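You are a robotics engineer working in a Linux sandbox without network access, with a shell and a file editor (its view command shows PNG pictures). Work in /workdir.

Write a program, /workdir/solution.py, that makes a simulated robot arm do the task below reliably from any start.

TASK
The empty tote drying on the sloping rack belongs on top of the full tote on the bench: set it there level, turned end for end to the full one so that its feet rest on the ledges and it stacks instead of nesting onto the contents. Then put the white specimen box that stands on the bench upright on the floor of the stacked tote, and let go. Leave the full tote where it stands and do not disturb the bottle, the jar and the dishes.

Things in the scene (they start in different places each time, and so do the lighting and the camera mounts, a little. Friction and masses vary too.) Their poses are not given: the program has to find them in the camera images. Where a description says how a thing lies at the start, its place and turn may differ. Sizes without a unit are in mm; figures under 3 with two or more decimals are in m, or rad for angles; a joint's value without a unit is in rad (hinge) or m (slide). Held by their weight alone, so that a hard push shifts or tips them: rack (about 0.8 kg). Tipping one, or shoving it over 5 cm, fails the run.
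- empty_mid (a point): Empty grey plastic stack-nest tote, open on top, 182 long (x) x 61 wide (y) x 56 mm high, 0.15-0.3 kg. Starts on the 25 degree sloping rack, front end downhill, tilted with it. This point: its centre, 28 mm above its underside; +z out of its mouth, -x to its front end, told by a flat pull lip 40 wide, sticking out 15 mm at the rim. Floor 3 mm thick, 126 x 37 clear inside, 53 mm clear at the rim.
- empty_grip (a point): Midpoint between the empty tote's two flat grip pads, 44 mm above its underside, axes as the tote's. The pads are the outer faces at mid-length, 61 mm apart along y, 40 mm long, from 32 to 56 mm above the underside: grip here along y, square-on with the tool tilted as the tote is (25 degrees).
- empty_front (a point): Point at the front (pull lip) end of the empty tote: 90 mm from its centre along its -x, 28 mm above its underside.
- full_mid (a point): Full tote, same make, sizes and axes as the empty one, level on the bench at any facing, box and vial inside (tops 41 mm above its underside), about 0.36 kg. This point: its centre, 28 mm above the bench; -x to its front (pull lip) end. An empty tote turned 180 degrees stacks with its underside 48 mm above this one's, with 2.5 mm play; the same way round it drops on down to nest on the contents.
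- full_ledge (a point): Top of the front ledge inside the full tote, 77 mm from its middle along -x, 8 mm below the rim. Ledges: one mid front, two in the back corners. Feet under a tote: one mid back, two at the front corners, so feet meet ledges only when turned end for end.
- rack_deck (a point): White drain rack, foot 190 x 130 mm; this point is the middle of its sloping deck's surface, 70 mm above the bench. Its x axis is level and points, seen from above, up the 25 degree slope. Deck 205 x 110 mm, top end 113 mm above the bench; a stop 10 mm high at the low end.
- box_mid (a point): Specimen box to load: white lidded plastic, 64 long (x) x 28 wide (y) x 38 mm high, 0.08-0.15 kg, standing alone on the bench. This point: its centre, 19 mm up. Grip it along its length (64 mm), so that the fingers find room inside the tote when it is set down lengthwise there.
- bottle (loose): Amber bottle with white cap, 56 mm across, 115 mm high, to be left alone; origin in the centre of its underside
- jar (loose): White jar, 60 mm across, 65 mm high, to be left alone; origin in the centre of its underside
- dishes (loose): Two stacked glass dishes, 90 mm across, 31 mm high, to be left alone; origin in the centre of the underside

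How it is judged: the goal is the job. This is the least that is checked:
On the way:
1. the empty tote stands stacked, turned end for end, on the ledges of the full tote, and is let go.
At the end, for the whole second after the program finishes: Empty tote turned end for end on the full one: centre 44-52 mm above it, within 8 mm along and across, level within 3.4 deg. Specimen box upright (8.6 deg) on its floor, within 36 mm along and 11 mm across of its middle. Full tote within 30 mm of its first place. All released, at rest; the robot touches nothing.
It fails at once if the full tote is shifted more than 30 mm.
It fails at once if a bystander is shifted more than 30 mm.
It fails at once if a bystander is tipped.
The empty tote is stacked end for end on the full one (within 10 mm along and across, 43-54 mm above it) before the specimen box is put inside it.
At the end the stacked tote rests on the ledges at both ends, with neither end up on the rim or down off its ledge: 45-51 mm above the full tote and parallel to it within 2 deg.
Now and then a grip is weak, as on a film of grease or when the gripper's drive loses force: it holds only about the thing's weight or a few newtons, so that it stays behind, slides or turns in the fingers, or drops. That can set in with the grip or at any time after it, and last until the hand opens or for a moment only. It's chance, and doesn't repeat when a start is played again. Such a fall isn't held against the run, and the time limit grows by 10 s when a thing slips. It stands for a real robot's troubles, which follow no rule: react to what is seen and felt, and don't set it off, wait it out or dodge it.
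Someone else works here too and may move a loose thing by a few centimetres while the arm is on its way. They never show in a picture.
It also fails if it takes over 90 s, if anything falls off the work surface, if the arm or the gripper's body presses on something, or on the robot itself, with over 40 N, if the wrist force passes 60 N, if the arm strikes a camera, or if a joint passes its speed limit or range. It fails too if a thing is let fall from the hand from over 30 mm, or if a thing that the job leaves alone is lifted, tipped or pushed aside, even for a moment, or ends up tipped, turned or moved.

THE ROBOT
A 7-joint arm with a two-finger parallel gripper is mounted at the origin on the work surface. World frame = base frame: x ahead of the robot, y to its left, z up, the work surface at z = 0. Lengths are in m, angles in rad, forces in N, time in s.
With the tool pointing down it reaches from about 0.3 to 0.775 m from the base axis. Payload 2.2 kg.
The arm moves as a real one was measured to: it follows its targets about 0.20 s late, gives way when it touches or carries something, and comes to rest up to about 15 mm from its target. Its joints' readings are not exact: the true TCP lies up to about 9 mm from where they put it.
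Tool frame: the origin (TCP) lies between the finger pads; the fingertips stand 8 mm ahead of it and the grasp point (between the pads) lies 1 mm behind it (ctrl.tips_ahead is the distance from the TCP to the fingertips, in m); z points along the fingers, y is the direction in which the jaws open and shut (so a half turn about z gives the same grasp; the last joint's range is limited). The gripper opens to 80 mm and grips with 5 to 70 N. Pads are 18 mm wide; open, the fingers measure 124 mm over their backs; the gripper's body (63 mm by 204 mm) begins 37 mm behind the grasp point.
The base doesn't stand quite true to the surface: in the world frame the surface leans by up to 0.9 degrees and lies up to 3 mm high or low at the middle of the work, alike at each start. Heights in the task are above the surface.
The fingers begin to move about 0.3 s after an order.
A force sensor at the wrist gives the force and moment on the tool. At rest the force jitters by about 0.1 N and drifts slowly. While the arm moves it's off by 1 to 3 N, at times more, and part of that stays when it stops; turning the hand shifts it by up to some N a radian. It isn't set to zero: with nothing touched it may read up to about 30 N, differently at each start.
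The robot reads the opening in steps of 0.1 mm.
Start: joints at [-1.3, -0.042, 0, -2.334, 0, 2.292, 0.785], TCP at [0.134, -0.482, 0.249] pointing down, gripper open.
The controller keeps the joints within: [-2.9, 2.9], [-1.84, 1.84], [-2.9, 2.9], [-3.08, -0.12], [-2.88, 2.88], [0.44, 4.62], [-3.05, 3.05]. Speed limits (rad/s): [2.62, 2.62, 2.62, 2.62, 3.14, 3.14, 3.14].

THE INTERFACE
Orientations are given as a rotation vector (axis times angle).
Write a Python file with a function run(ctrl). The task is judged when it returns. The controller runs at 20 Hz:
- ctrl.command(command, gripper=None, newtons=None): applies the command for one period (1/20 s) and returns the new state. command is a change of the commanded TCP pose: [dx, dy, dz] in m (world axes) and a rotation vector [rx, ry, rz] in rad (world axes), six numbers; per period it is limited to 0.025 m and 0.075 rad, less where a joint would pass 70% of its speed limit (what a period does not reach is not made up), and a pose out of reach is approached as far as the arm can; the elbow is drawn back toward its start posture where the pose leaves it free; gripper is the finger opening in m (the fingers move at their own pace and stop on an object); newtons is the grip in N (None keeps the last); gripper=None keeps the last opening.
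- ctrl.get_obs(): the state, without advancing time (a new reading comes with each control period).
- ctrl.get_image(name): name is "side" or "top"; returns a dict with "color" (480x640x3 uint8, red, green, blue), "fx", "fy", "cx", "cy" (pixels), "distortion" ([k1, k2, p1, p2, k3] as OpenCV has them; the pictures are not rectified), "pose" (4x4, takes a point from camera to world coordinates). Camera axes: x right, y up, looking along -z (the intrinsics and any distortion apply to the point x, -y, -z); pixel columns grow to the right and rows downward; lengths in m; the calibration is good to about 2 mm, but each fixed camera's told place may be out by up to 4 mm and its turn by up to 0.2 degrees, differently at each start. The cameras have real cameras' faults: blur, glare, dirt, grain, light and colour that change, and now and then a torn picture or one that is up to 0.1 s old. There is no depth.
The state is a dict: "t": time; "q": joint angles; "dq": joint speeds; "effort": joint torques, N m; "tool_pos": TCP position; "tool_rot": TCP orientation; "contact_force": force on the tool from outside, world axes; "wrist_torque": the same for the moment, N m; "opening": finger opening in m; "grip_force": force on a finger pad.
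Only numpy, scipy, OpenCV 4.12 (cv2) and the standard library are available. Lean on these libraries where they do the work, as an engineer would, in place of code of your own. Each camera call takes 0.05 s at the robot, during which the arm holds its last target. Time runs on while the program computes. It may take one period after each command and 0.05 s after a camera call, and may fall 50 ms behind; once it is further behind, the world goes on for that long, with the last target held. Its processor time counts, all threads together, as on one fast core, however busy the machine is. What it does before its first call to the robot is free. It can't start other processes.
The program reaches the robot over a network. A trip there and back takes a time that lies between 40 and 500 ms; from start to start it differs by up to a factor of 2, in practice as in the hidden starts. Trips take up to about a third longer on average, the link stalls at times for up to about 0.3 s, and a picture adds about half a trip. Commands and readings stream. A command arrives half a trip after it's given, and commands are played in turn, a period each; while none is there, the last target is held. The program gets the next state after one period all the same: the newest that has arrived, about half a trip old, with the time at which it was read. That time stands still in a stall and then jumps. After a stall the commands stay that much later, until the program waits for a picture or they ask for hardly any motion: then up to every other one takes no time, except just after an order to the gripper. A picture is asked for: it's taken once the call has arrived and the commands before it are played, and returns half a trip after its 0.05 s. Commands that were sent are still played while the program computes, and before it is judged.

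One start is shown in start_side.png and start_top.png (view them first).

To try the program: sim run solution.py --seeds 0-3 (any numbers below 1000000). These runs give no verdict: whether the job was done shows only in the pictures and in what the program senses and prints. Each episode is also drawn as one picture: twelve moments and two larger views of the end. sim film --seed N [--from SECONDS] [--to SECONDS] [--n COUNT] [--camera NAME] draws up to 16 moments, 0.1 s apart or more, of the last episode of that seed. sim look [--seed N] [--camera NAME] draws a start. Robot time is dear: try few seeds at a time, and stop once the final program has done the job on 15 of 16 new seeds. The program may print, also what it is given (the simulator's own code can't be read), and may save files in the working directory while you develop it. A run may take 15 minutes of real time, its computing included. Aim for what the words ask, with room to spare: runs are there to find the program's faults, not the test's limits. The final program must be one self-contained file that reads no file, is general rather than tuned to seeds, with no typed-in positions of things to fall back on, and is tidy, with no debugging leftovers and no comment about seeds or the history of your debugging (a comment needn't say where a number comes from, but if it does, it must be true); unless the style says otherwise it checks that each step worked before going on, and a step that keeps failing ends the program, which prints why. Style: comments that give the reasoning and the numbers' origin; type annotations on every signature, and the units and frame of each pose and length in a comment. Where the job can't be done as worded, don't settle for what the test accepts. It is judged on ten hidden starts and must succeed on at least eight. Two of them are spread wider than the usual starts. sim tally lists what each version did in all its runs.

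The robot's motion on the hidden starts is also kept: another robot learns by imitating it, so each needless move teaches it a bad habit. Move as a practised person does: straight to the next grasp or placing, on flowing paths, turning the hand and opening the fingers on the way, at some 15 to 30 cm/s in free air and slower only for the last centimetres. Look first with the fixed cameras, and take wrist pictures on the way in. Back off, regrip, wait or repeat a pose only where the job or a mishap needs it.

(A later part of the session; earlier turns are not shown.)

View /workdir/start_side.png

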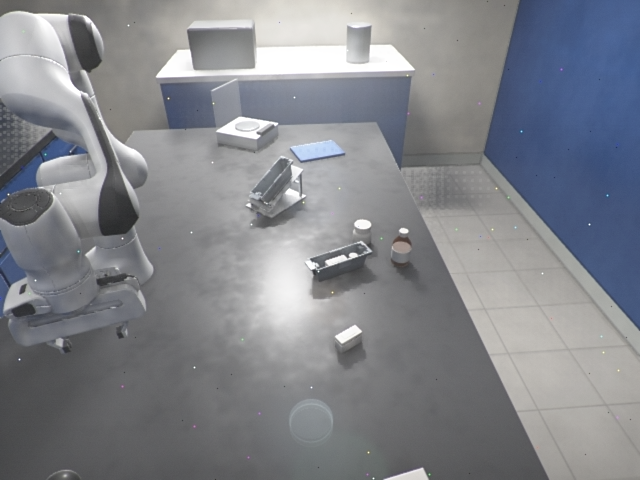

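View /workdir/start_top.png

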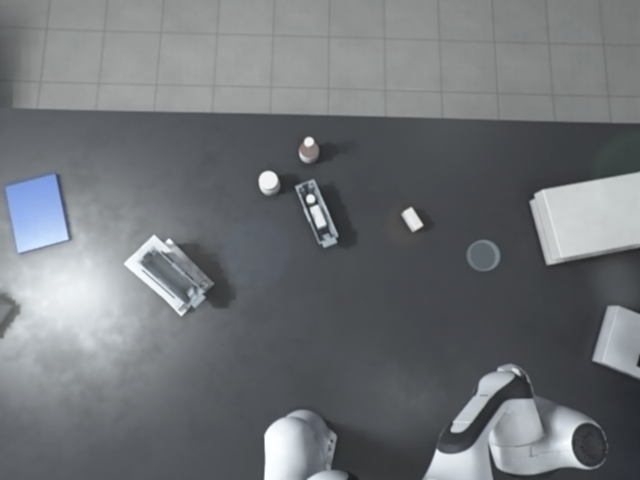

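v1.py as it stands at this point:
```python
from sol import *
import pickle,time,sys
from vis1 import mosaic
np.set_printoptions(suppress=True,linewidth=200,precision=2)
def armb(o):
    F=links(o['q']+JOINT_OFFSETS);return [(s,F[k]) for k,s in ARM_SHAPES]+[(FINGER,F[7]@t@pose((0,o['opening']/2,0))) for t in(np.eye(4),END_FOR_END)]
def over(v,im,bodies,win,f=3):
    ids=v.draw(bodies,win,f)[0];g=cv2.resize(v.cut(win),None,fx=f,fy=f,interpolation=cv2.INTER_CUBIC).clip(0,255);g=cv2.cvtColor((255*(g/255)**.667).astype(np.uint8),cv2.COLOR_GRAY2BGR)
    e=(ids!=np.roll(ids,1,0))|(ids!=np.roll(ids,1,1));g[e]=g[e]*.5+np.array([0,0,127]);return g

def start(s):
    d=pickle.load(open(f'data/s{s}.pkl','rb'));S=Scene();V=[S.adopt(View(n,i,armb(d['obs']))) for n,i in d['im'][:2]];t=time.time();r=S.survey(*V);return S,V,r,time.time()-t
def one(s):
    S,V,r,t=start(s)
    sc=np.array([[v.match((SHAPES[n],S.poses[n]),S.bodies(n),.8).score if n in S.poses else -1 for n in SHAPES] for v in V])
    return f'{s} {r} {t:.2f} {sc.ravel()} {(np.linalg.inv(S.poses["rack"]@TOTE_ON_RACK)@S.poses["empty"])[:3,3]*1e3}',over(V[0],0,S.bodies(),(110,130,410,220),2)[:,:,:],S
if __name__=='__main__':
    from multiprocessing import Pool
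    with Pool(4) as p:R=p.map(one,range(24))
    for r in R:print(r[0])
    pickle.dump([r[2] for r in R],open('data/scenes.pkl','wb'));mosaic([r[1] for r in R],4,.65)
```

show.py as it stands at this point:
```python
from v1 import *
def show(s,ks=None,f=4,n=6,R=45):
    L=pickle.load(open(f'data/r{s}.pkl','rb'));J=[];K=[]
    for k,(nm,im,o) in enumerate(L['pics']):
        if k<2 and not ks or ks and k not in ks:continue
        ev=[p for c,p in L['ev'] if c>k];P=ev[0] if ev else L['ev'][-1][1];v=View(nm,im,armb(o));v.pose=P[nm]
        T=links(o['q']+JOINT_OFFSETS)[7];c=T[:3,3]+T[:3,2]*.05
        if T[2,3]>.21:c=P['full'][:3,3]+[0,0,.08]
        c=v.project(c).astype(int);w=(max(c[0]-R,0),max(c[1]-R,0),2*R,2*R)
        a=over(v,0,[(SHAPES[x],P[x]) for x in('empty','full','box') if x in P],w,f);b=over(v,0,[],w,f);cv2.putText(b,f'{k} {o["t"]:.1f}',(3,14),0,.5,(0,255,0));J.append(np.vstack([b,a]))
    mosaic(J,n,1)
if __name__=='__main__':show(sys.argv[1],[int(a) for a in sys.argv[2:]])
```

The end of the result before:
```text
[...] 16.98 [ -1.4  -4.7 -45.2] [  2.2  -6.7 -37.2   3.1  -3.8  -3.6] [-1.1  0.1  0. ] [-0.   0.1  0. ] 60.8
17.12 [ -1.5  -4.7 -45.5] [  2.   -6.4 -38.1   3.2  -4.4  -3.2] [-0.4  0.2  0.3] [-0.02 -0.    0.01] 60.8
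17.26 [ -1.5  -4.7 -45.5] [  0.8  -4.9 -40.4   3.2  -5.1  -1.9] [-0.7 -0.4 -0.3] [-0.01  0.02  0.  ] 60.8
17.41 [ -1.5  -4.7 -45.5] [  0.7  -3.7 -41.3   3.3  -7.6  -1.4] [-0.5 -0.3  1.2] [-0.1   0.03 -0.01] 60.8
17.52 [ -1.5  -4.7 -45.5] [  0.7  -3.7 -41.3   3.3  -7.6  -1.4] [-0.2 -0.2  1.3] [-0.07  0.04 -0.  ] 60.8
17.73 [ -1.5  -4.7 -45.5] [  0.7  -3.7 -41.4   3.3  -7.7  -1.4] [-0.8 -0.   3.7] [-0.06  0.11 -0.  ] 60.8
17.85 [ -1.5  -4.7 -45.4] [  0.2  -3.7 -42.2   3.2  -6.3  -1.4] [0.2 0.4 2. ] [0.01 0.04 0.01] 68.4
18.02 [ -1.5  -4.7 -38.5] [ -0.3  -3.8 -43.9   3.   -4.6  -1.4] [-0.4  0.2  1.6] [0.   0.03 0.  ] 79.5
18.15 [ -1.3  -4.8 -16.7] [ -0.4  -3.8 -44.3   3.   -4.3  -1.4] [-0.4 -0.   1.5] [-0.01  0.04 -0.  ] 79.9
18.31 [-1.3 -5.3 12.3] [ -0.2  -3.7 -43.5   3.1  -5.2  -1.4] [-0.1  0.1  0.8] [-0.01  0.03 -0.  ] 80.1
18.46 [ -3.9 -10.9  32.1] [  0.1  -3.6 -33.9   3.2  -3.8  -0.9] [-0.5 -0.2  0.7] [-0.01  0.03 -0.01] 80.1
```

```bash
cd /workdir; export OPENBLAS_NUM_THREADS=1; cat fake.py t6.py; cat > rs.py <<'E'
from v1 import *
def rebuild(s):
    L=pickle.load(open(f'data/r{s}.pkl','rb'));S=L['steps'];P=L['pics']
    class C:
        o=P[0][2]
        def get_obs(s):return s.o
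        def command(s,c,*a):return s.o
    c=C();A=Arm(c);out=[];k=0;last=np.zeros(6);tp=0
    for g,tr,o in S:
        while k<len(P) and P[k][2]['t']<o['t'] or k<2:
            A.calls.append(P[k][2]['t']-tp);tp=P[k][2]['t'];A.state=P[k][2];A.goals+=[A.goal]*round(A.calls[-1]/PERIOD);k+=1
        c.o=o;learn=not np.array_equal(tr,last);A.trim=last.copy();A.load=(2.2 if o['opening']<.062 else 1.1)*(o['grip_force']>2)
        A.step(g,learn);last=tr;tp=o['t'];out.append((g,tr,o,A.sent.copy(),A.sliding.copy()))
    return out
if __name__=='__main__':
    a,b=map(float,sys.argv[2:4]);R=[r for r in rebuild(sys.argv[1]) if a<=r[2]['t']<=b];g0=R[-1][0]
    for g,tr,o,se,sl in R[::2]:
        F=links(o['q']);T=links(o['q']+JOINT_OFFSETS)[7];print('%.2f'%o['t'],np.round((g-g0)[:3]*1e3,1),'sent',np.round((between(tool_pose(g0),se)-between(T,F[7]))[:3]*1e3,1),'is',np.round(between(tool_pose(g0),T)[:3]*1e3,1),'trim',np.round(tr[:3]*1e3,1),np.round(sl,1),np.round(o['dq']*1e3).astype(int))
E
python3 rs.py 1 9.5 13.5; python3 rs.py 1 31.5 35
```

```text
from kin import *
from vis1 import nudge,diff
MASS=[4.97,.65,3.23,3.59,1.23,1.67,1.5];COM=np.array([[0,0,-.1],[0,-.03,0],[.03,.04,-.07],[-.05,.1,.03],[-.01,.04,-.04],[.06,-.01,-.01],[0,0,.11]])
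class Fake:
    def __init__(s,trip=.2,fs=1.,seed=0):
        s.q=np.array([-1.3,-.042,0,-2.334,0,2.292,.785]);s.qt=s.q.copy();s.v=np.zeros(7);s.t=0;s.n=int(round(trip/.1));s.Q=[np.zeros(6)]*(s.n+1);s.O=[];s.load=0;s.trip=trip
        s.f=np.array([.95,1.15,.8,1.,1.17,.63,.42])*fs;s.T=frames(s.q)[7];s.log=[];s.tips_ahead=.008;s.g=.08
        for k in range(s.n+1):s.O.append(s.obs())
    def obs(s):
        T=frames(s.q)[7];return dict(t=s.t,q=s.q.copy(),dq=s.v.copy(),tool_pos=T[:3,3],tool_rot=cv2.Rodrigues(T[:3,:3])[0].ravel(),contact_force=np.zeros(3),wrist_torque=np.zeros(3),opening=s.g,grip_force=0)
    def tick(s,c):
        s.Q.append(c);c=s.Q.pop(0)
        if c is not None:
            s.T=nudge(s.T,np.array(c))
            for it in range(2):
                F=frames(s.qt);J=jac(F);P=np.linalg.pinv(J);s.qt=s.qt+P@diff(s.T,F[7])-(it==0)*.05*(np.eye(7)-P@J)@(s.qt*[0,0,.62,0,.45,0,0])
        F=frames(s.q);J=jac(F);M=np.eye(7)*.1
        for l in range(7):
            c=F[l,:3,:3]@COM[l]+F[l,:3,3];Jl=np.zeros((3,7));Jl[:,:l+1]=np.cross(F[:l+1,:3,2],c-F[:l+1,:3,3]).T;M+=MASS[l]*Jl.T@Jl
        K=J.T@np.diag([400]*3+[15]*3)@J+np.diag([40,30,50,25,35,25,10]);D=J.T@np.diag([37]*3+[2]*3)@J+np.diag([4,6,5,5,3,2,1]);h=.0125;A=M+h*D
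        for k in range(4):
            b=M@s.v+h*(K@(s.qt-s.q)-J[2]*s.load);v=s.v.copy()
            for it in range(15):
                for j in range(7):
                    r=b[j]-A[j]@v+A[j,j]*v[j];v[j]=np.sign(r)*max(abs(r)-h*s.f[j],0)/A[j,j]
            s.v=v;s.q=s.q+h*v
        s.t+=.05;s.O.append(s.obs());s.log.append(frames(s.q)[7]);return s.get_obs()
    def get_obs(s):return s.O[-1-s.n]
    def command(s,c,gripper=None,newtons=None):return s.tick(c)
    def get_image(s,n):
        for k in range(2*s.n+1):s.tick(None)
if __name__=='__main__':
    import pickle;from plot import plot
    L,I=pickle.load(open('data/ex1.pkl','rb'));f=Fake();P=I[0][2]['tool_pos'];R=Ro.from_rotvec(I[0][2]['tool_rot']);X=[];t=0
    for p,r,o in L[:340]:
        if o['t']-t>.3:f.get_image(0);f.get_image(0)
        t=o['t'];r=Ro.from_rotvec(r);m=f.command(np.r_[p-P,(r*R.inv()).as_rotvec()]);P,R=p,r;X.append([o['tool_pos']-p,m['tool_pos']-p])
    X=np.clip(np.array(X)*1e3,-20,20);plot([[X[:,0,i],X[:,1,i]] for i in range(3)],H=300)
from fake import *
import arm;from arm import *
from multiprocessing import Pool
np.set_printoptions(suppress=True,linewidth=200,precision=2)
def one(a):
    s,par=a;arm.PAR.update(par);r=np.random.default_rng(s);trip=r.uniform(.15,.5);f=Fake(trip,r.uniform(.85,1.15,7));A=Arm(f,trip*r.uniform(.85,1.15));f.load=1.5
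    A.move((np.r_[.5,.25,.2,0,0,.3],.35));A.hold(1)
    f.load+=2;A.load=2+r.normal()*.7;g=np.r_[r.uniform(.42,.62),r.uniform(-.33,.06),.2,0,0,r.uniform(-1.5,2)];h=g-[0,0,.085,0,0,0]
    A.move((g,.3),(h,.12));A.hold(.3);A.image(0);A.image(0);e0=diff(f.log[-1],topose(h))
    h=h+np.r_[r.normal(size=2)*.003,-.004,0,0,r.normal()*.02];A.move((h,.03))
    for k in range(24):
        if k>trip*20 and np.linalg.norm(A.err[:2])<.0008:break
        A.step(h)
    n=len(f.log);A.move((h-[0,0,.03,0,0,0],.025));A.hold(.5)
    X=np.array([diff(T,topose(h)) for T in f.log[n:]]);i=np.argmax(X[:,2]<-.010)
    return np.r_[np.linalg.norm(e0[:2]),np.linalg.norm(X[i,:2]),np.abs(X[i,3:]),k/1e3]*1e3
if __name__=='__main__':
  for par in [{},dict(ff=0),dict(ff=.75),dict(ff=1),dict(fbs=0),dict(fbs=.3),dict(ki=.4),dict(ki=1),dict(eps=.0015),dict(eps=.0003)]:
    with Pool(4) as p:R=np.array(p.map(one,[(s,par) for s in range(32)]))
    print(par,R.mean(0),R.max(0))
9.52 [-20.7  59.2  98.9] sent [-23.5  59.4 109.3] is [-60.4 163.7 100.4] trim [-1.2  2.  -0.2] [-1.  -1.   1.  -0.3  1.  -1.  -1. ] [ -389   -78   -73    31   834  -566 -1270]
9.62 [-12.1  35.   98.9] sent [-10.   36.3 108.9] is [-53.7 133.2  98.9] trim [-1.2  2.  -0.2] [-1.  -0.7  0.3  1.   1.  -1.  -1. ] [ -363   -18  -174   167   648  -647 -1147]
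9.72 [-5.6 16.8 98.8] sent [ -0.   17.7 103.9] is [-45.2 100.4  99.7] trim [-1.2  2.  -0.2] [-1.   0.7 -1.   1.   1.  -1.  -1. ] [ -343     0  -220   273   492  -736 -1019]
9.78 [-1.6  5.6 96.2] sent [  4.6   6.  100.2] is [-40.7  83.2 101.5] trim [-1.2  2.  -0.2] [-1.  1. -1.  1.  1. -1. -1.] [-331   17 -220  343  399 -783 -926]
9.92 [ 0.2  0.6 87.7] sent [ 6.9  1.2 90.8] is [-28.5  48.  107.5] trim [-1.2  2.  -0.2] [-1.   1.  -1.   1.   1.   0.4 -1. ] [-301  181 -188  507  264 -728 -720]
10.01 [ 0.4 -0.2 74. ] sent [ 2.8  0.3 75.9] is [-19.   28.  109.4] trim [-1.2  2.  -0.2] [-0.3  1.  -1.  -0.4 -0.4  1.  -0.3] [-263  287 -145  503  203 -548 -573]
10.12 [ 0.2 -0.1 59.8] sent [ 0.3  2.9 61.4] is [ -9.2  10.1 106.7] trim [-1.2  2.  -0.2] [ 1.  1. -1. -1. -1.  1.  1.] [-199  320  -77  353  146 -226 -387]
10.21 [ 0.2 -0.1 50.3] sent [ 0.2  2.8 51.9] is [ -3.1   1.  100.2] trim [-1.2  2.  -0.2] [ 1.  1. -1. -1. -1.  1.  1.] [-112  299  -33  161   47    4 -220]
10.31 [ 0.1 -0.1 46.8] sent [ 0.1  2.7 48.4] is [-2.2 -3.3 88.3] trim [-1.2  2.  -0.2] [ 1.  1. -1. -1. -1.  1.  1.] [  0 275  -9  -1  -3 201   1]
10.43 [ 0.1 -0.1 46.6] sent [-0.   2.6 48.1] is [-2.5 -1.8 71.8] trim [-1.2  2.  -0.2] [ 1.  1. -1. -1. -1.  1.  1.] [ 50 292  -1 -24  -3 279  19]
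10.53 [ 0.1 -0.1 46.6] sent [-0.1  2.7 48.1] is [-3.1  0.9 58.3] trim [-1.2  2.  -0.2] [ 1.   1.  -1.  -1.  -0.9  1.   1. ] [ 46 255   0  -1  -2 211  30]
11.57 [ 0.1 -0.1 46.5] sent [ 2.1  1.6 48.7] is [-3.7  2.8 43.4] trim [-0.9  1.8 -0. ] [ 0.5  1.  -1.  -0.3 -0.9  0.5  0.4] [ 0 -2  0 -2 -1 -1 -1]
11.63 [ 0.1 -0.1 44.4] sent [ 7.3 -0.8 46.8] is [-3.7  2.8 43.4] trim [-0.5  1.5  0.3] [-0.5  1.  -1.   1.  -0.5  1.  -0.8] [-1 -2 -3  2  2  1 -4]
11.78 [ 0.1 -0.  39.3] sent [ 7.8 -1.7 42.1] is [-3.7  2.8 43.4] trim [-0.   1.1  0.7] [-1.   1.  -1.   1.   0.3  1.  -1. ] [ 1  1  0 -2  1  0  0]
11.88 [ 0.  -0.  34.1] sent [ 8.2 -1.7 37.3] is [-3.5  2.8 43.5] trim [0.5 0.7 1.1] [-1.  1. -1.  1.  1.  1. -1.] [ 1  3 -6  8  1  0 -1]
11.97 [ 0.  -0.  31.4] sent [ 8.6 -2.  34.8] is [-2.4  2.5 44.2] trim [0.9 0.4 1.3] [-1.  1. -1.  1.  1.  1. -1.] [-18  14   1  39  -3   3 -31]
12.06 [ 0.  0. 30.] sent [ 8.9 -2.3 33.4] is [-1.3  1.1 43.9] trim [1.1 0.1 1.3] [-1.  1. -1.  1.  1.  1. -1.] [-43  47   0  34   0  -3 -38]
12.18 [ 0.   0.  27.8] sent [ 8.9 -1.6 31.2] is [-0.6 -1.7 40.7] trim [1.3 0.1 1.3] [-0.8  1.  -1.   1.   0.7  1.  -0.3] [-44  89  -1  12  27  65 -48]
12.27 [ 0.   0.  24.9] sent [ 8.3  1.2 28.2] is [-0.3 -3.4 37. ] trim [1.4 0.3 1.3] [ 0.5  1.  -1.   0.9 -0.5  1.   1. ] [-26  93   1  15  11  66 -27]
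12.38 [ 0.   0.  21.5] sent [ 6.7  2.1 24.7] is [-0.  -4.3 33.2] trim [1.4 0.8 1.3] [ 1.   1.  -0.9  0.4 -1.   1.   1. ] [-4 72  2 19  0 50  0]
12.47 [ 0.  0. 18.] sent [ 4.   2.6 21.2] is [ 0.3 -4.3 30.9] trim [1.4 1.3 1.3] [ 1.   1.  -0.7 -0.4 -1.   1.   1. ] [ 1 56 -1 10 -3 48  0]
12.57 [ 0.   0.  16.2] sent [ 1.6  3.1 20.2] is [ 0.5 -3.5 28.5] trim [1.3 1.8 1.3] [ 1.   0.8 -0.6 -1.  -1.   1.   1. ] [39 53 -1  3 -1 61 26]
12.67 [ 0.   0.  16.2] sent [ 0.6  3.3 22. ] is [ 0.5 -1.  26.2] trim [1.3 2.2 1.3] [ 1.   0.3 -0.6 -1.  -1.   1.   1. ] [58 63 -1 -4  1 80 42]
12.78 [ 0.   0.  16.2] sent [-0.4  2.8 23.9] is [ 0.6  2.  23. ] trim [1.2 2.3 1.3] [ 1.  -0.2 -1.  -1.  -1.   1.   1. ] [ 39  74   1  -3   2 103  30]
12.87 [ 0.   0.  12.7] sent [ 4.2  3.3 15.9] is [ 0.6  3.5 20.3] trim [1.2 2.3 1.3] [ 1.   1.  -1.  -0.3 -1.   1.   1. ] [ 22  46   1 -11   1  68  14]
12.97 [0.  0.  9.2] sent [ 7.1  3.7 12.3] is [ 0.2  4.1 18.9] trim [1.2 2.3 1.3] [ 1.   1.  -1.   0.6 -1.   1.   1. ] [  5  -2   0 -16  -4  28   6]
13.07 [0.  0.  5.9] sent [8.4 3.8 9. ] is [ 0.3  3.9 18.9] trim [1.2 2.3 1.3] [ 1.  1. -1.  1. -1.  1.  1.] [ 0  2 -6 -1 -1  5  0]
13.18 [0.  0.  3.2] sent [8.4 3.8 6.3] is [ 0.3  3.6 18.1] trim [1.2 2.3 1.3] [ 1.  1. -1.  1. -1.  1.  1.] [ 1 39 -4 -2  0 30 -2]
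13.27 [0.  0.  1.4] sent [8.4 3.8 4.4] is [-0.   3.4 15.7] trim [1.2 2.3 1.3] [ 0.9  1.  -1.   1.  -1.   1.   1. ] [-1 70  1  1  1 52 -3]
13.37 [0.  0.  0.3] sent [8.4 3.7 3.3] is [ 0.1  3.5 13. ] trim [1.2 2.3 1.3] [ 0.9  1.  -0.9  1.  -1.   1.   1. ] [ 9  6  0 27 42 40 14]
13.47 [0. 0. 0.] sent [8.4 3.7 3. ] is [ 1.2  3.6 12.9] trim [1.2 2.3 1.3] [ 0.8  1.  -0.9  1.  -1.   1.   1. ] [-2 10 -1 11  5 19  1]
31.54 [-2.1  2.3 41.8] sent [-4.4  0.2 53.5] is [-0.9  2.7  3.4] trim [ 1.5 -0.8  0.5] [-0.3 -1.  -0.3 -1.   0.7 -1.  -0.3] [  0 -22   0  -1  -2  -4   1]
31.64 [-1.5  1.8 48.4] sent [-4.2  1.6 60.1] is [-0.5  2.7  6.5] trim [ 1.2 -0.7  0.5] [ 1.  -1.  -1.  -1.  -0.7 -1.   1. ] [   0 -118    0   -1    9 -114  -11]
31.73 [-0.8  1.5 48.8] sent [-3.   1.4 59.2] is [-0.1  2.8 14.3] trim [ 0.9 -0.6  0.5] [ 1.  -1.  -1.  -1.  -1.   0.4  1. ] [  -5 -245   -2   -1   67 -257  -47]
31.84 [-0.3  1.3 48.9] sent [-2.3  1.2 58.7] is [ 0.7  2.2 29.4] trim [ 0.9 -0.6  0.5] [ 1. -1. -1. -1. -1.  1.  1.] [   5 -325  -10   -3    2 -281    0]
31.94 [-0.2  1.2 48.9] sent [-2.2  1.2 58.6] is [ 2.5  2.1 43.9] trim [ 0.9 -0.6  0.5] [ 1.  -1.  -1.  -1.  -0.9  1.   1. ] [  90 -245  -72  -11  -74  -84   98]
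32.03 [-0.2  1.2 48.9] sent [-3.1  0.9 59.2] is [ 4.1  2.5 51.9] trim [ 0.6 -0.6  0.6] [ 1.  -1.  -1.  -1.   0.5  0.3 -0.3] [ 113 -128  -85  -48 -138   -4  172]
33.02 [-0.2  1.2 48.8] sent [-0.7  0.8 56.6] is [-0.5  3.  51.5] trim [ 0.3 -0.8  0.4] [ 1.  -0.3 -1.  -0.6  1.   0.2 -0.8] [-1 -1  1  0 -1  1 -2]
33.12 [-0.2  1.1 46.3] sent [ 7.1  0.3 48.6] is [-0.5  3.  51.5] trim [ 0.4 -1.   0.1] [ 0.5  1.  -1.   0.8  1.   1.  -1. ] [ 1 -1 -1  2  1  2 -1]
33.20 [-0.1  0.6 40.4] sent [ 8.  -2.8 42.4] is [-0.5  3.  51.5] trim [ 0.4 -1.2 -0.2] [-0.9  1.  -1.   1.   1.   1.  -1. ] [ 1  0 -2  1 -3 -3 -2]
33.32 [-0.   0.2 34.4] sent [ 8.1 -3.7 36. ] is [-0.5  3.  51.5] trim [ 0.4 -1.4 -0.5] [-1.  1. -1.  1.  1.  1. -1.] [ 0  6 -1  2  0  2 -2]
33.42 [-0.   0.  31.3] sent [ 8.1 -2.9 32.9] is [-1.1  2.2 49.6] trim [ 0.5 -1.6 -0.7] [-0.3  1.  -1.   1.   1.   1.  -1. ] [-24  62  -2   1  12   0   1]
33.52 [ 0.   0.  29.9] sent [ 7.9 -0.4 31.4] is [-1.9  0.1 45. ] trim [ 0.6 -1.7 -0.7] [ 1.   1.  -1.   1.   0.2  1.  -0.2] [-49 115  -3   6  60  63 -40]
33.62 [ 0.   0.  27.7] sent [ 8.1 -0.1 29.1] is [-2.1 -2.3 38.9] trim [ 0.8 -1.5 -0.7] [ 1.  1. -1.  1. -1.  1.  1.] [-42 138  -1  17  36  84 -28]
33.73 [ 0.   0.  24.8] sent [ 8.4  0.3 26. ] is [-2.1 -3.4 33.3] trim [ 1.1 -1.1 -0.7] [ 1.  1. -1.  1. -1.  1.  1.] [  3 113   0  24   3  67  -2]
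33.83 [ 0.   0.  21.4] sent [ 8.6  0.8 22.5] is [-1.8 -3.  29.5] trim [ 1.3 -0.7 -0.7] [ 1.   1.  -1.   1.  -0.7  1.   1. ] [ 47  72 -30  23  -1  48  -1]
33.92 [ 0.   0.  17.9] sent [ 8.7  1.7 19. ] is [-1.3 -2.1 27.4] trim [ 1.6 -0.4 -0.7] [ 1.   1.  -1.   1.   0.3  1.   1. ] [ 94  50 -64  16   0  47  30]
34.02 [ 0.   0.  16.1] sent [ 8.2  2.  17.3] is [-1.  -0.5 25.3] trim [ 1.7 -0.2 -0.7] [ 1.   1.  -1.   0.8  1.   1.   0.7] [ 53  50 -27   4   0  60  25]
34.12 [ 0.   0.  16.1] sent [ 6.6  0.8 17.3] is [-0.8  0.5 23.1] trim [ 1.8 -0.1 -0.7] [ 1.   1.  -1.   0.2  1.   1.  -0.7] [ 7 64  0 -5 -3 78 16]
34.23 [ 0.   0.  16.1] sent [ 4.8  0.2 17.4] is [-0.5  0.6 19.8] trim [ 1.9 -0.2 -0.7] [ 0.9  1.  -1.  -0.3  1.   1.  -1. ] [ 2 74  0 -2  1 84  2]
34.33 [ 0.   0.  16.1] sent [ 3.5 -0.5 17.5] is [-0.5  0.6 16.8] trim [ 2.  -0.2 -0.7] [ 0.6  0.9 -1.  -0.7  1.   1.  -1. ] [ 1 56  0 -1  0 63  2]
34.42 [ 0.   0.  12.6] sent [ 7.4  0.5 13.7] is [-0.3  0.5 15.2] trim [ 2.  -0.2 -0.7] [ 1.   1.  -1.   0.5  1.   1.  -1. ] [-3 26 -2 -2  1 39 -2]
34.52 [0.  0.  9.1] sent [ 9.2  0.7 10.1] is [ 0.1  0.2 14.8] trim [ 2.  -0.2 -0.7] [ 1.  1. -1.  1.  1.  1. -1.] [-9 -1  0 -1  2 19 -1]
34.62 [0.  0.  5.8] sent [9.2 0.7 6.8] is [ 0.5 -0.2 14.8] trim [ 2.  -0.2 -0.7] [ 1.  1. -1.  1.  1.  1. -1.] [-6  7  2 -2 -1 11  0]
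34.73 [0.  0.  3.1] sent [9.2 0.7 4.2] is [ 0.4 -0.2 14. ] trim [ 2.  -0.2 -0.7] [ 1.  1. -1.  1.  1.  1. -1.] [-1 37 -1  3  4 22 -1]
34.83 [0.  0.  1.3] sent [9.2 0.7 2.3] is [ 0.2 -0.2 11.6] trim [ 2.  -0.2 -0.7] [ 1.  1. -1.  1.  1.  1. -1.] [-1 65 -1  1 -1 58  0]
34.92 [0.  0.  0.2] sent [9.2 0.7 1.2] is [-0.  -0.2  8.2] trim [ 2.  -0.2 -0.7] [ 1.  1. -1.  1.  1.  1. -1.] [-2 80  0  3 -1 69 -2]
```

```bash
cd /workdir; export OPENBLAS_NUM_THREADS=1; cat plot.py; cat > ef.py <<'E'
from rs import *
from plot import plot
R=[r for r in rebuild(sys.argv[1]) if float(sys.argv[2])<=r[2]['t']<=float(sys.argv[3])];q0=R[0][2]['q']
for g,tr,o,se,sl in R[::2]:
    print('%.2f'%o['t'],np.round((o['q']-q0)*1e3,1),np.round(o['effort'],2),np.round(o['dq']*1e3).astype(int),np.round(sl,1))
E
python3 ef.py 1 10.3 13.5; python3 rs.py 2 10 14.5
```

```text
import cv2,numpy as np
def plot(rows,fn='z.png',W=1700,H=200):
    O=[]
    for r in rows:
        im=np.full((H,W,3),255,np.uint8);lo=min(np.min(c) for c in r);hi=max(np.max(c) for c in r)+1e-9
        y=lambda v:(H-5-(v-lo)/(hi-lo)*(H-10))
        cv2.line(im,(0,int(y(0))),(W,int(y(0))),(190,)*3);cv2.line(im,(0,0),(W,0),(0,)*3)
        for c,col in zip(r,[(0,0,255),(0,150,0),(255,0,0),(0,0,0)]):
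            cv2.polylines(im,[np.c_[np.linspace(0,W,len(c)),y(np.array(c))].astype(np.int32)],False,col,1,cv2.LINE_AA)
        cv2.putText(im,f'{lo:.3g}..{hi:.3g}',(3,15),0,.5,(0,0,0));O.append(im)
    cv2.imwrite(fn,np.vstack(O))
10.31 [0. 0. 0. 0. 0. 0. 0.] [  1.73 -33.2    0.98  19.24   0.23   3.27  -0.12] [  0 275  -9  -1  -3 201   1] [ 1.  1. -1. -1. -1.  1.  1.]
10.43 [ 3.1 33.6 -0.1 -2.1 -0.  30.4  0.3] [  0.88 -34.57  -0.16  19.03  -0.21   3.17   0.41] [ 50 292  -1 -24  -3 279  19] [ 1.  1. -1. -1. -1.  1.  1.]
10.53 [ 8.1 61.4 -0.1 -3.4 -0.  55.4  3. ] [  0.19 -36.33  -0.73  19.35  -0.34   3.22   0.39] [ 46 255   0  -1  -2 211  30] [ 1.   1.  -1.  -1.  -0.9  1.   1. ]
11.57 [12.  92.9 -0.1 -3.4  0.  82.8  5.4] [  0.29 -36.3   -0.52  19.25  -0.28   3.15   0.34] [ 0 -2  0 -2 -1 -1 -1] [ 0.5  1.  -1.  -0.3 -0.9  0.5  0.4]
11.63 [12.  92.9 -0.1 -3.4 -0.  82.8  5.4] [  0.28 -36.31  -0.52  19.26  -0.29   3.14   0.33] [-1 -2 -3  2  2  1 -4] [-0.5  1.  -1.   1.  -0.5  1.  -0.8]
11.78 [12.  92.9 -0.2 -3.4 -0.  82.8  5.4] [  0.08 -36.3   -0.54  19.63  -0.22   3.02   0.21] [ 1  1  0 -2  1  0  0] [-1.   1.  -1.   1.   0.3  1.  -1. ]
11.88 [12.  92.9 -0.2 -3.1 -0.  82.8  5.4] [ -0.66 -35.89  -0.71  20.28   0.06   2.99  -0.16] [ 1  3 -6  8  1  0 -1] [-1.  1. -1.  1.  1.  1. -1.]
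11.97 [11.6 93.3 -0.5 -0.7 -0.  82.8  4.7] [ -1.56 -34.85  -0.83  19.83   0.76   2.84  -0.41] [-18  14   1  39  -3   3 -31] [-1.  1. -1.  1.  1.  1. -1.]
12.06 [ 8.9 96.  -0.5  2.6 -0.  82.8  1.3] [ -1.4  -34.42  -0.19  19.44   1.59   3.09  -0.39] [-43  47   0  34   0  -3 -38] [-1.  1. -1.  1.  1.  1. -1.]
12.18 [  3.5 104.1  -0.5   4.9   2.7  87.1  -4. ] [ -0.74 -35.08   0.53  19.65   1.65   3.13  -0.39] [-44  89  -1  12  27  65 -48] [-0.8  1.  -1.   1.   0.7  1.  -0.3]
12.27 [  0.2 112.6  -0.5   5.9   4.3  93.5  -7.3] [ -0.59 -35.96   0.68  19.94   1.65   3.15  -0.4 ] [-26  93   1  15  11  66 -27] [ 0.5  1.  -1.   0.9 -0.5  1.   1. ]
12.38 [ -1.5 121.6  -0.5   7.7   4.6  99.4  -8.4] [ -0.65 -36.32   0.54  19.89   1.59   3.18  -0.34] [-4 72  2 19  0 50  0] [ 1.   1.  -0.9  0.4 -1.   1.   1. ]
12.47 [ -1.5 127.3  -0.5   9.1   4.6 103.7  -8.4] [  0.37 -36.13   0.48  19.67   0.92   3.15   0.14] [ 1 56 -1 10 -3 48  0] [ 1.   1.  -0.7 -0.4 -1.   1.   1. ]
12.57 [ -0.  133.   -0.5   9.6   4.6 109.6  -7.5] [  1.48 -35.93   0.12  19.24  -0.48   3.15   0.42] [39 53 -1  3 -1 61 26] [ 1.   0.8 -0.6 -1.  -1.   1.   1. ]
12.67 [  4.6 138.2  -0.6   9.6   4.6 116.   -4.3] [  0.55 -35.91  -0.52  18.5   -0.46   3.15   0.41] [58 63 -1 -4  1 80 42] [ 1.   0.3 -0.6 -1.  -1.   1.   1. ]
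12.78 [ 10.1 145.6  -0.6   9.6   4.6 125.9  -0.2] [  0.1  -36.11  -0.85  17.43  -0.49   3.16   0.4 ] [ 39  74   1  -3   2 103  30] [ 1.  -0.2 -1.  -1.  -1.   1.   1. ]
12.87 [ 12.8 151.4  -0.5   9.    4.6 134.1   1.9] [  0.16 -37.13  -0.81  17.69  -0.48   3.18   0.39] [ 22  46   1 -11   1  68  14] [ 1.   1.  -1.  -0.3 -1.   1.   1. ]
12.97 [ 14.  153.5  -0.6   7.2   4.6 139.    2.8] [  0.31 -37.4   -0.72  17.73  -0.55   3.21   0.4 ] [  5  -2   0 -16  -4  28   6] [ 1.   1.  -1.   0.6 -1.   1.   1. ]
13.07 [ 14.  153.5  -0.9   6.7   4.6 140.8   2.9] [  0.42 -36.24  -0.57  17.52  -0.56   3.15   0.39] [ 0  2 -6 -1 -1  5  0] [ 1.  1. -1.  1. -1.  1.  1.]
13.18 [ 14.  155.1  -1.4   6.7   4.6 142.3   2.9] [  0.45 -35.44  -0.47  18.12  -0.52   3.12   0.39] [ 1 39 -4 -2  0 30 -2] [ 1.  1. -1.  1. -1.  1.  1.]
13.27 [ 14.  160.2  -1.6   6.7   4.6 145.9   2.9] [  0.42 -35.88  -0.5   18.95  -0.49   3.13   0.37] [-1 70  1  1  1 52 -3] [ 0.9  1.  -1.   1.  -1.   1.   1. ]
13.37 [ 14.1 166.4  -1.6   7.7   4.5 151.4   3. ] [  0.19 -34.23  -0.62  17.7   -0.44   2.71   0.42] [ 9  6  0 27 42 40 14] [ 0.9  1.  -0.9  1.  -1.   1.   1. ]
13.47 [ 14.2 168.3  -1.6   9.7   4.5 154.    3. ] [  0.36 -34.01  -0.52  17.67  -0.47   2.9    0.39] [-2 10 -1 11  5 19  1] [ 0.8  1.  -0.9  1.  -1.   1.   1. ]
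10.00 [-17.5 269.5  88.2] sent [-21.8 268.2  98.7] is [-21.  378.1  89.5] trim [-1.2  2.1 -0. ] [-1. -1.  1. -1.  1. -1. -1.] [-255 -175   60 -234  365 -106 -946]
10.09 [-15.8 244.3  88.2] sent [-20.1 243.   98.6] is [-20.6 361.6  87.7] trim [-1.2  2.1 -0. ] [-1. -1.  1. -1.  1. -1. -1.] [ -300  -180    38  -232   497  -166 -1262]
10.20 [-14.1 218.6  88.2] sent [-18.5 217.5  98.6] is [-18.6 337.3  85.9] trim [-1.2  2.1 -0. ] [-1. -1.  1. -1.  1. -1. -1.] [ -350  -207    -1  -228   490  -210 -1421]
10.28 [-12.3 192.4  88.2] sent [-16.9 191.4  98.6] is [-16.7 316.6  85.3] trim [-1.2  2.1 -0. ] [-1. -1.  1. -1.  1. -1. -1.] [ -364  -227   -18  -212   461  -244 -1453]
10.41 [-10.4 165.4  88.2] sent [-15.2 164.6  98.6] is [-14.3 284.5  85.6] trim [-1.2  2.1 -0. ] [-1. -1.  1. -1.  1. -1. -1.] [ -274  -221  -139  -175   396  -287 -1442]
10.50 [ -8.6 137.5  88.2] sent [-13.4 136.9  98.5] is [-12.9 260.7  86.1] trim [-1.2  2.1 -0. ] [-1. -1.  1. -1.  1. -1. -1.] [ -230  -204  -205  -138   345  -307 -1423]
10.61 [ -6.6 108.9  88.2] sent [-10.9 106.8  98.4] is [-11.7 232.6  86.9] trim [-1.2  2.1 -0. ] [-1.  -1.  -0.4 -1.   1.  -1.  -1. ] [ -215  -173  -250   -93   282  -323 -1405]
10.66 [-4.6 79.7 88.2] sent [-8.8 76.9 98.4] is [-11.1 219.6  87.2] trim [-1.2  2.1 -0. ] [-1. -1. -1. -1.  1. -1. -1.] [ -212  -153  -266   -72   257  -335 -1407]
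10.81 [-2.7 51.7 88.2] sent [-7.3 49.2 98.4] is [ -9.5 179.5  88. ] trim [-1.2  2.1 -0. ] [-1. -1. -1. -1.  1. -1. -1.] [ -233   -99  -295     3   199  -359 -1429]
10.90 [-1.1 28.3 88.2] sent [-5.9 26.  98.4] is [ -8.9 153.9  88.1] trim [-1.2  2.1 -0. ] [-1. -1. -1. -1.  1. -1. -1.] [ -254   -77  -313     0   187  -339 -1465]
10.99 [-0.  11.7 87.5] sent [ 1.  10.7 95.9] is [ -9.5 127.   87.6] trim [-1.2  2.1 -0. ] [-1.  -0.3 -1.   0.4  1.  -1.  -1. ] [ -289   -53  -322    14   171  -341 -1505]
11.10 [ 0.6  2.3 82.8] sent [ 6.8  1.8 86.2] is [-10.6  94.1  87.1] trim [-1.2  2.1 -0. ] [-1.   1.  -1.   1.   1.  -0.3 -1. ] [ -322     5  -314   112   179  -393 -1536]
11.18 [ 0.8 -1.  72.2] sent [ 3.2 -1.3 73.6] is [-11.1  71.9  87.9] trim [-1.2  2.1 -0. ] [-1.   1.  -0.3 -0.4  1.   1.  -1. ] [ -330    -1  -281   151   181  -413 -1493]
11.26 [ 0.8 -1.4 57.8] sent [ 1.2  0.1 58.7] is [-11.6  48.9  90. ] trim [-1.2  2.1 -0. ] [-1.  1.  1. -1.  1.  1. -1.] [ -325     1  -231   179   162  -400 -1350]
11.38 [ 0.8 -1.3 44.9] sent [ 1.3  0.2 45.9] is [-10.8  21.1  93.8] trim [-1.2  2.1 -0. ] [-1.  1.  1. -1.  1.  1. -1.] [-266  114 -108  270  122 -330 -951]
11.51 [ 0.8 -1.3 37.6] sent [ 1.2  0.1 38.5] is [-5.7  4.9 92.4] trim [-1.2  2.1 -0. ] [-1.  1.  1. -1.  1.  1. -1.] [-162  261   -2  176  157    3 -582]
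11.61 [ 0.8 -1.3 35.6] sent [ 1.  -0.1 36.5] is [-4.8 -0.4 83.2] trim [-1.2  2.1 -0. ] [-1.  1.  1. -1.  1.  1. -1.] [ -52  292   -2   -5  144  197 -332]
11.66 [ 0.8 -1.3 35.6] sent [ 0.6 -0.1 37. ] is [-4.9 -1.4 76.7] trim [-1.2  2.1 -0. ] [-1.   0.9  1.  -1.  -0.3  1.   0. ] [ -29  328   27    0  120  261 -220]
11.80 [ 0.8 -1.3 35.6] sent [-0.1  0.2 38.1] is [-4.  -0.3 56.3] trim [-1.2  2.1 -0. ] [-1.   0.7  1.  -1.  -1.   1.   1. ] [-39 354  92   0  73 314 -55]
13.23 [ 0.8 -1.3 35.4] sent [ 4.7 -0.4 38.3] is [-2.9  2.3 31.6] trim [-0.7  1.8  0.2] [-1.   1.   1.   0.4 -1.  -0.3  1. ] [ 1  1 -1 -1  0 -2  1]
13.34 [ 0.6 -1.1 33.1] sent [ 7.7 -1.  35.3] is [-2.9  2.3 31.6] trim [-0.3  1.4  0.7] [-1.  1.  1.  1. -1.  1.  1.] [-2  1  0  0  0  1 -1]
13.44 [ 0.4 -0.6 27.4] sent [ 6.7 -0.8 30.1] is [-2.9  2.3 31.6] trim [0.2 0.9 1.2] [-1.   1.   1.   0.6 -1.   1.   1. ] [-4  1 -1 -1 -1 -1  1]
13.53 [ 0.1 -0.2 21.6] sent [ 5.6 -0.7 24.7] is [-2.4  2.3 32. ] trim [0.6 0.5 1.6] [-1.   1.   1.   0.3 -1.   1.   1. ] [-21   0  26  28   0  -2   2]
13.61 [ 0.  -0.  18.7] sent [ 8.3 -1.2 22.1] is [-1.   2.4 32.7] trim [1.  0.1 1.8] [-1.  1.  1.  1. -1.  1.  1.] [-36  14  39  40   0   2  -1]
13.72 [ 0.   0.  17.3] sent [ 8.4 -1.6 20.7] is [-0.2  2.5 31.8] trim [ 1.1 -0.3  1.8] [-1.  1.  1.  1. -1.  1.  1.] [-49  51  51  -2  -1  31   3]
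13.83 [ 0.   0.  15.1] sent [ 8.5 -2.  18.4] is [-0.5  2.3 28.1] trim [ 1.2 -0.7  1.8] [-1.  1.  1.  1. -1.  1.  1.] [-51 105  50   0 -20  93  12]
13.93 [ 0.   0.  12.2] sent [ 8.6 -2.4 15.4] is [-0.8  2.  23.5] trim [ 1.3 -1.1  1.8] [-1.   1.   1.   1.  -1.   1.   0.9] [-47 112  47  14 -22  70  17]
14.02 [0.  0.  8.7] sent [ 8.6 -3.1 11.9] is [-0.9  1.8 20.2] trim [ 1.4 -1.4  1.7] [-1.   1.   1.   1.  -0.9  1.   0.3] [-47  91  43  22 -16  54  16]
14.12 [0.  0.  5.3] sent [ 7.9 -3.5  8.2] is [-0.5  1.4 17.2] trim [ 1.5 -1.6  1.7] [-1.   1.   1.   0.8 -0.2  1.  -0.6] [-47  67  42  20 -17  48   8]
14.22 [0.  0.  3.5] sent [ 4.6 -3.2  7.5] is [-0.  1. 15.] trim [ 1.6 -1.7  1.7] [-1.   0.7  1.  -0.1 -0.4  1.  -0.3] [-57  63  47   7 -11  61  -3]
14.29 [0.  0.  3.5] sent [ 0.5 -2.  10.3] is [ 0.2  0.7 13.4] trim [ 1.6 -1.8  1.7] [-1.  0.  1. -1. -1.  1.  1.] [-67  63  57   4  -1  77  -5]
14.40 [0.  0.  1.8] sent [ 2.4 -2.3  7.2] is [ 0.3  0.4 10.4] trim [ 1.6 -1.9  1.7] [-1.   0.3  1.  -0.6 -0.3  1.   0.5] [-94  75  90   0   1  87   4]
```

```bash
cd /workdir; export OPENBLAS_NUM_THREADS=1; cat > fk.py <<'E'
from rs import *
from fake import Fake
from plot import plot
rows=[]
for s,a,b in ((1,11.5,13.4),(1,33,35),(2,13.2,15.2),(3,0,0)):
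    R=rebuild(s)
    if not b:
        ts=[r[2]['t'] for r in R];g=[ts[i+1] for i in range(len(ts)-1) if ts[i+1]-ts[i]>.5];print(g);a=g[2];b=a+2
    R=[r for r in R if a<=r[2]['t']<=b];g0=tool_pose(R[-1][0]);O=np.array([between(g0,links(r[2]['q'])[7])[:3] for r in R])*1e3
    best=None
    for d in range(1,8):
        f=Fake(0.);f.q=R[0][2]['q'].copy();f.qt=f.q.copy();f.T=links(f.q)[7];f.load=3.7
        f.T=R[0][3].copy()
        for it in range(3):f.qt=f.qt+np.linalg.pinv(jacobian(links(f.qt)))@between(links(f.qt)[7],f.T)
        X=[]
        for k in range(len(R)):
            f.tick(between(f.T,R[max(k-d,0)][3]));X.append(between(g0,links(f.q)[7])[:3]*1e3)
        X=np.array(X);e=np.abs(X-O).mean()
        if best is None or e<best[0]:best=(e,d,X)
    print(s,best[:2]);X=best[2]
    for i in range(2):rows.append([O[:,i]-O[0,i],X[:,i]-O[0,i]])
plot(rows,W=900,H=130)
E
python3 fk.py
```

View /workdir/z.png

```text
1 (np.float64(1.1177880524831239), 6)
1 (np.float64(1.635464356015582), 5)
2 (np.float64(1.6686187185258432), 6)
[6.2833, 12.1333, 20.2917, 26.05]
3 (np.float64(2.8869808786230173), 7)
```

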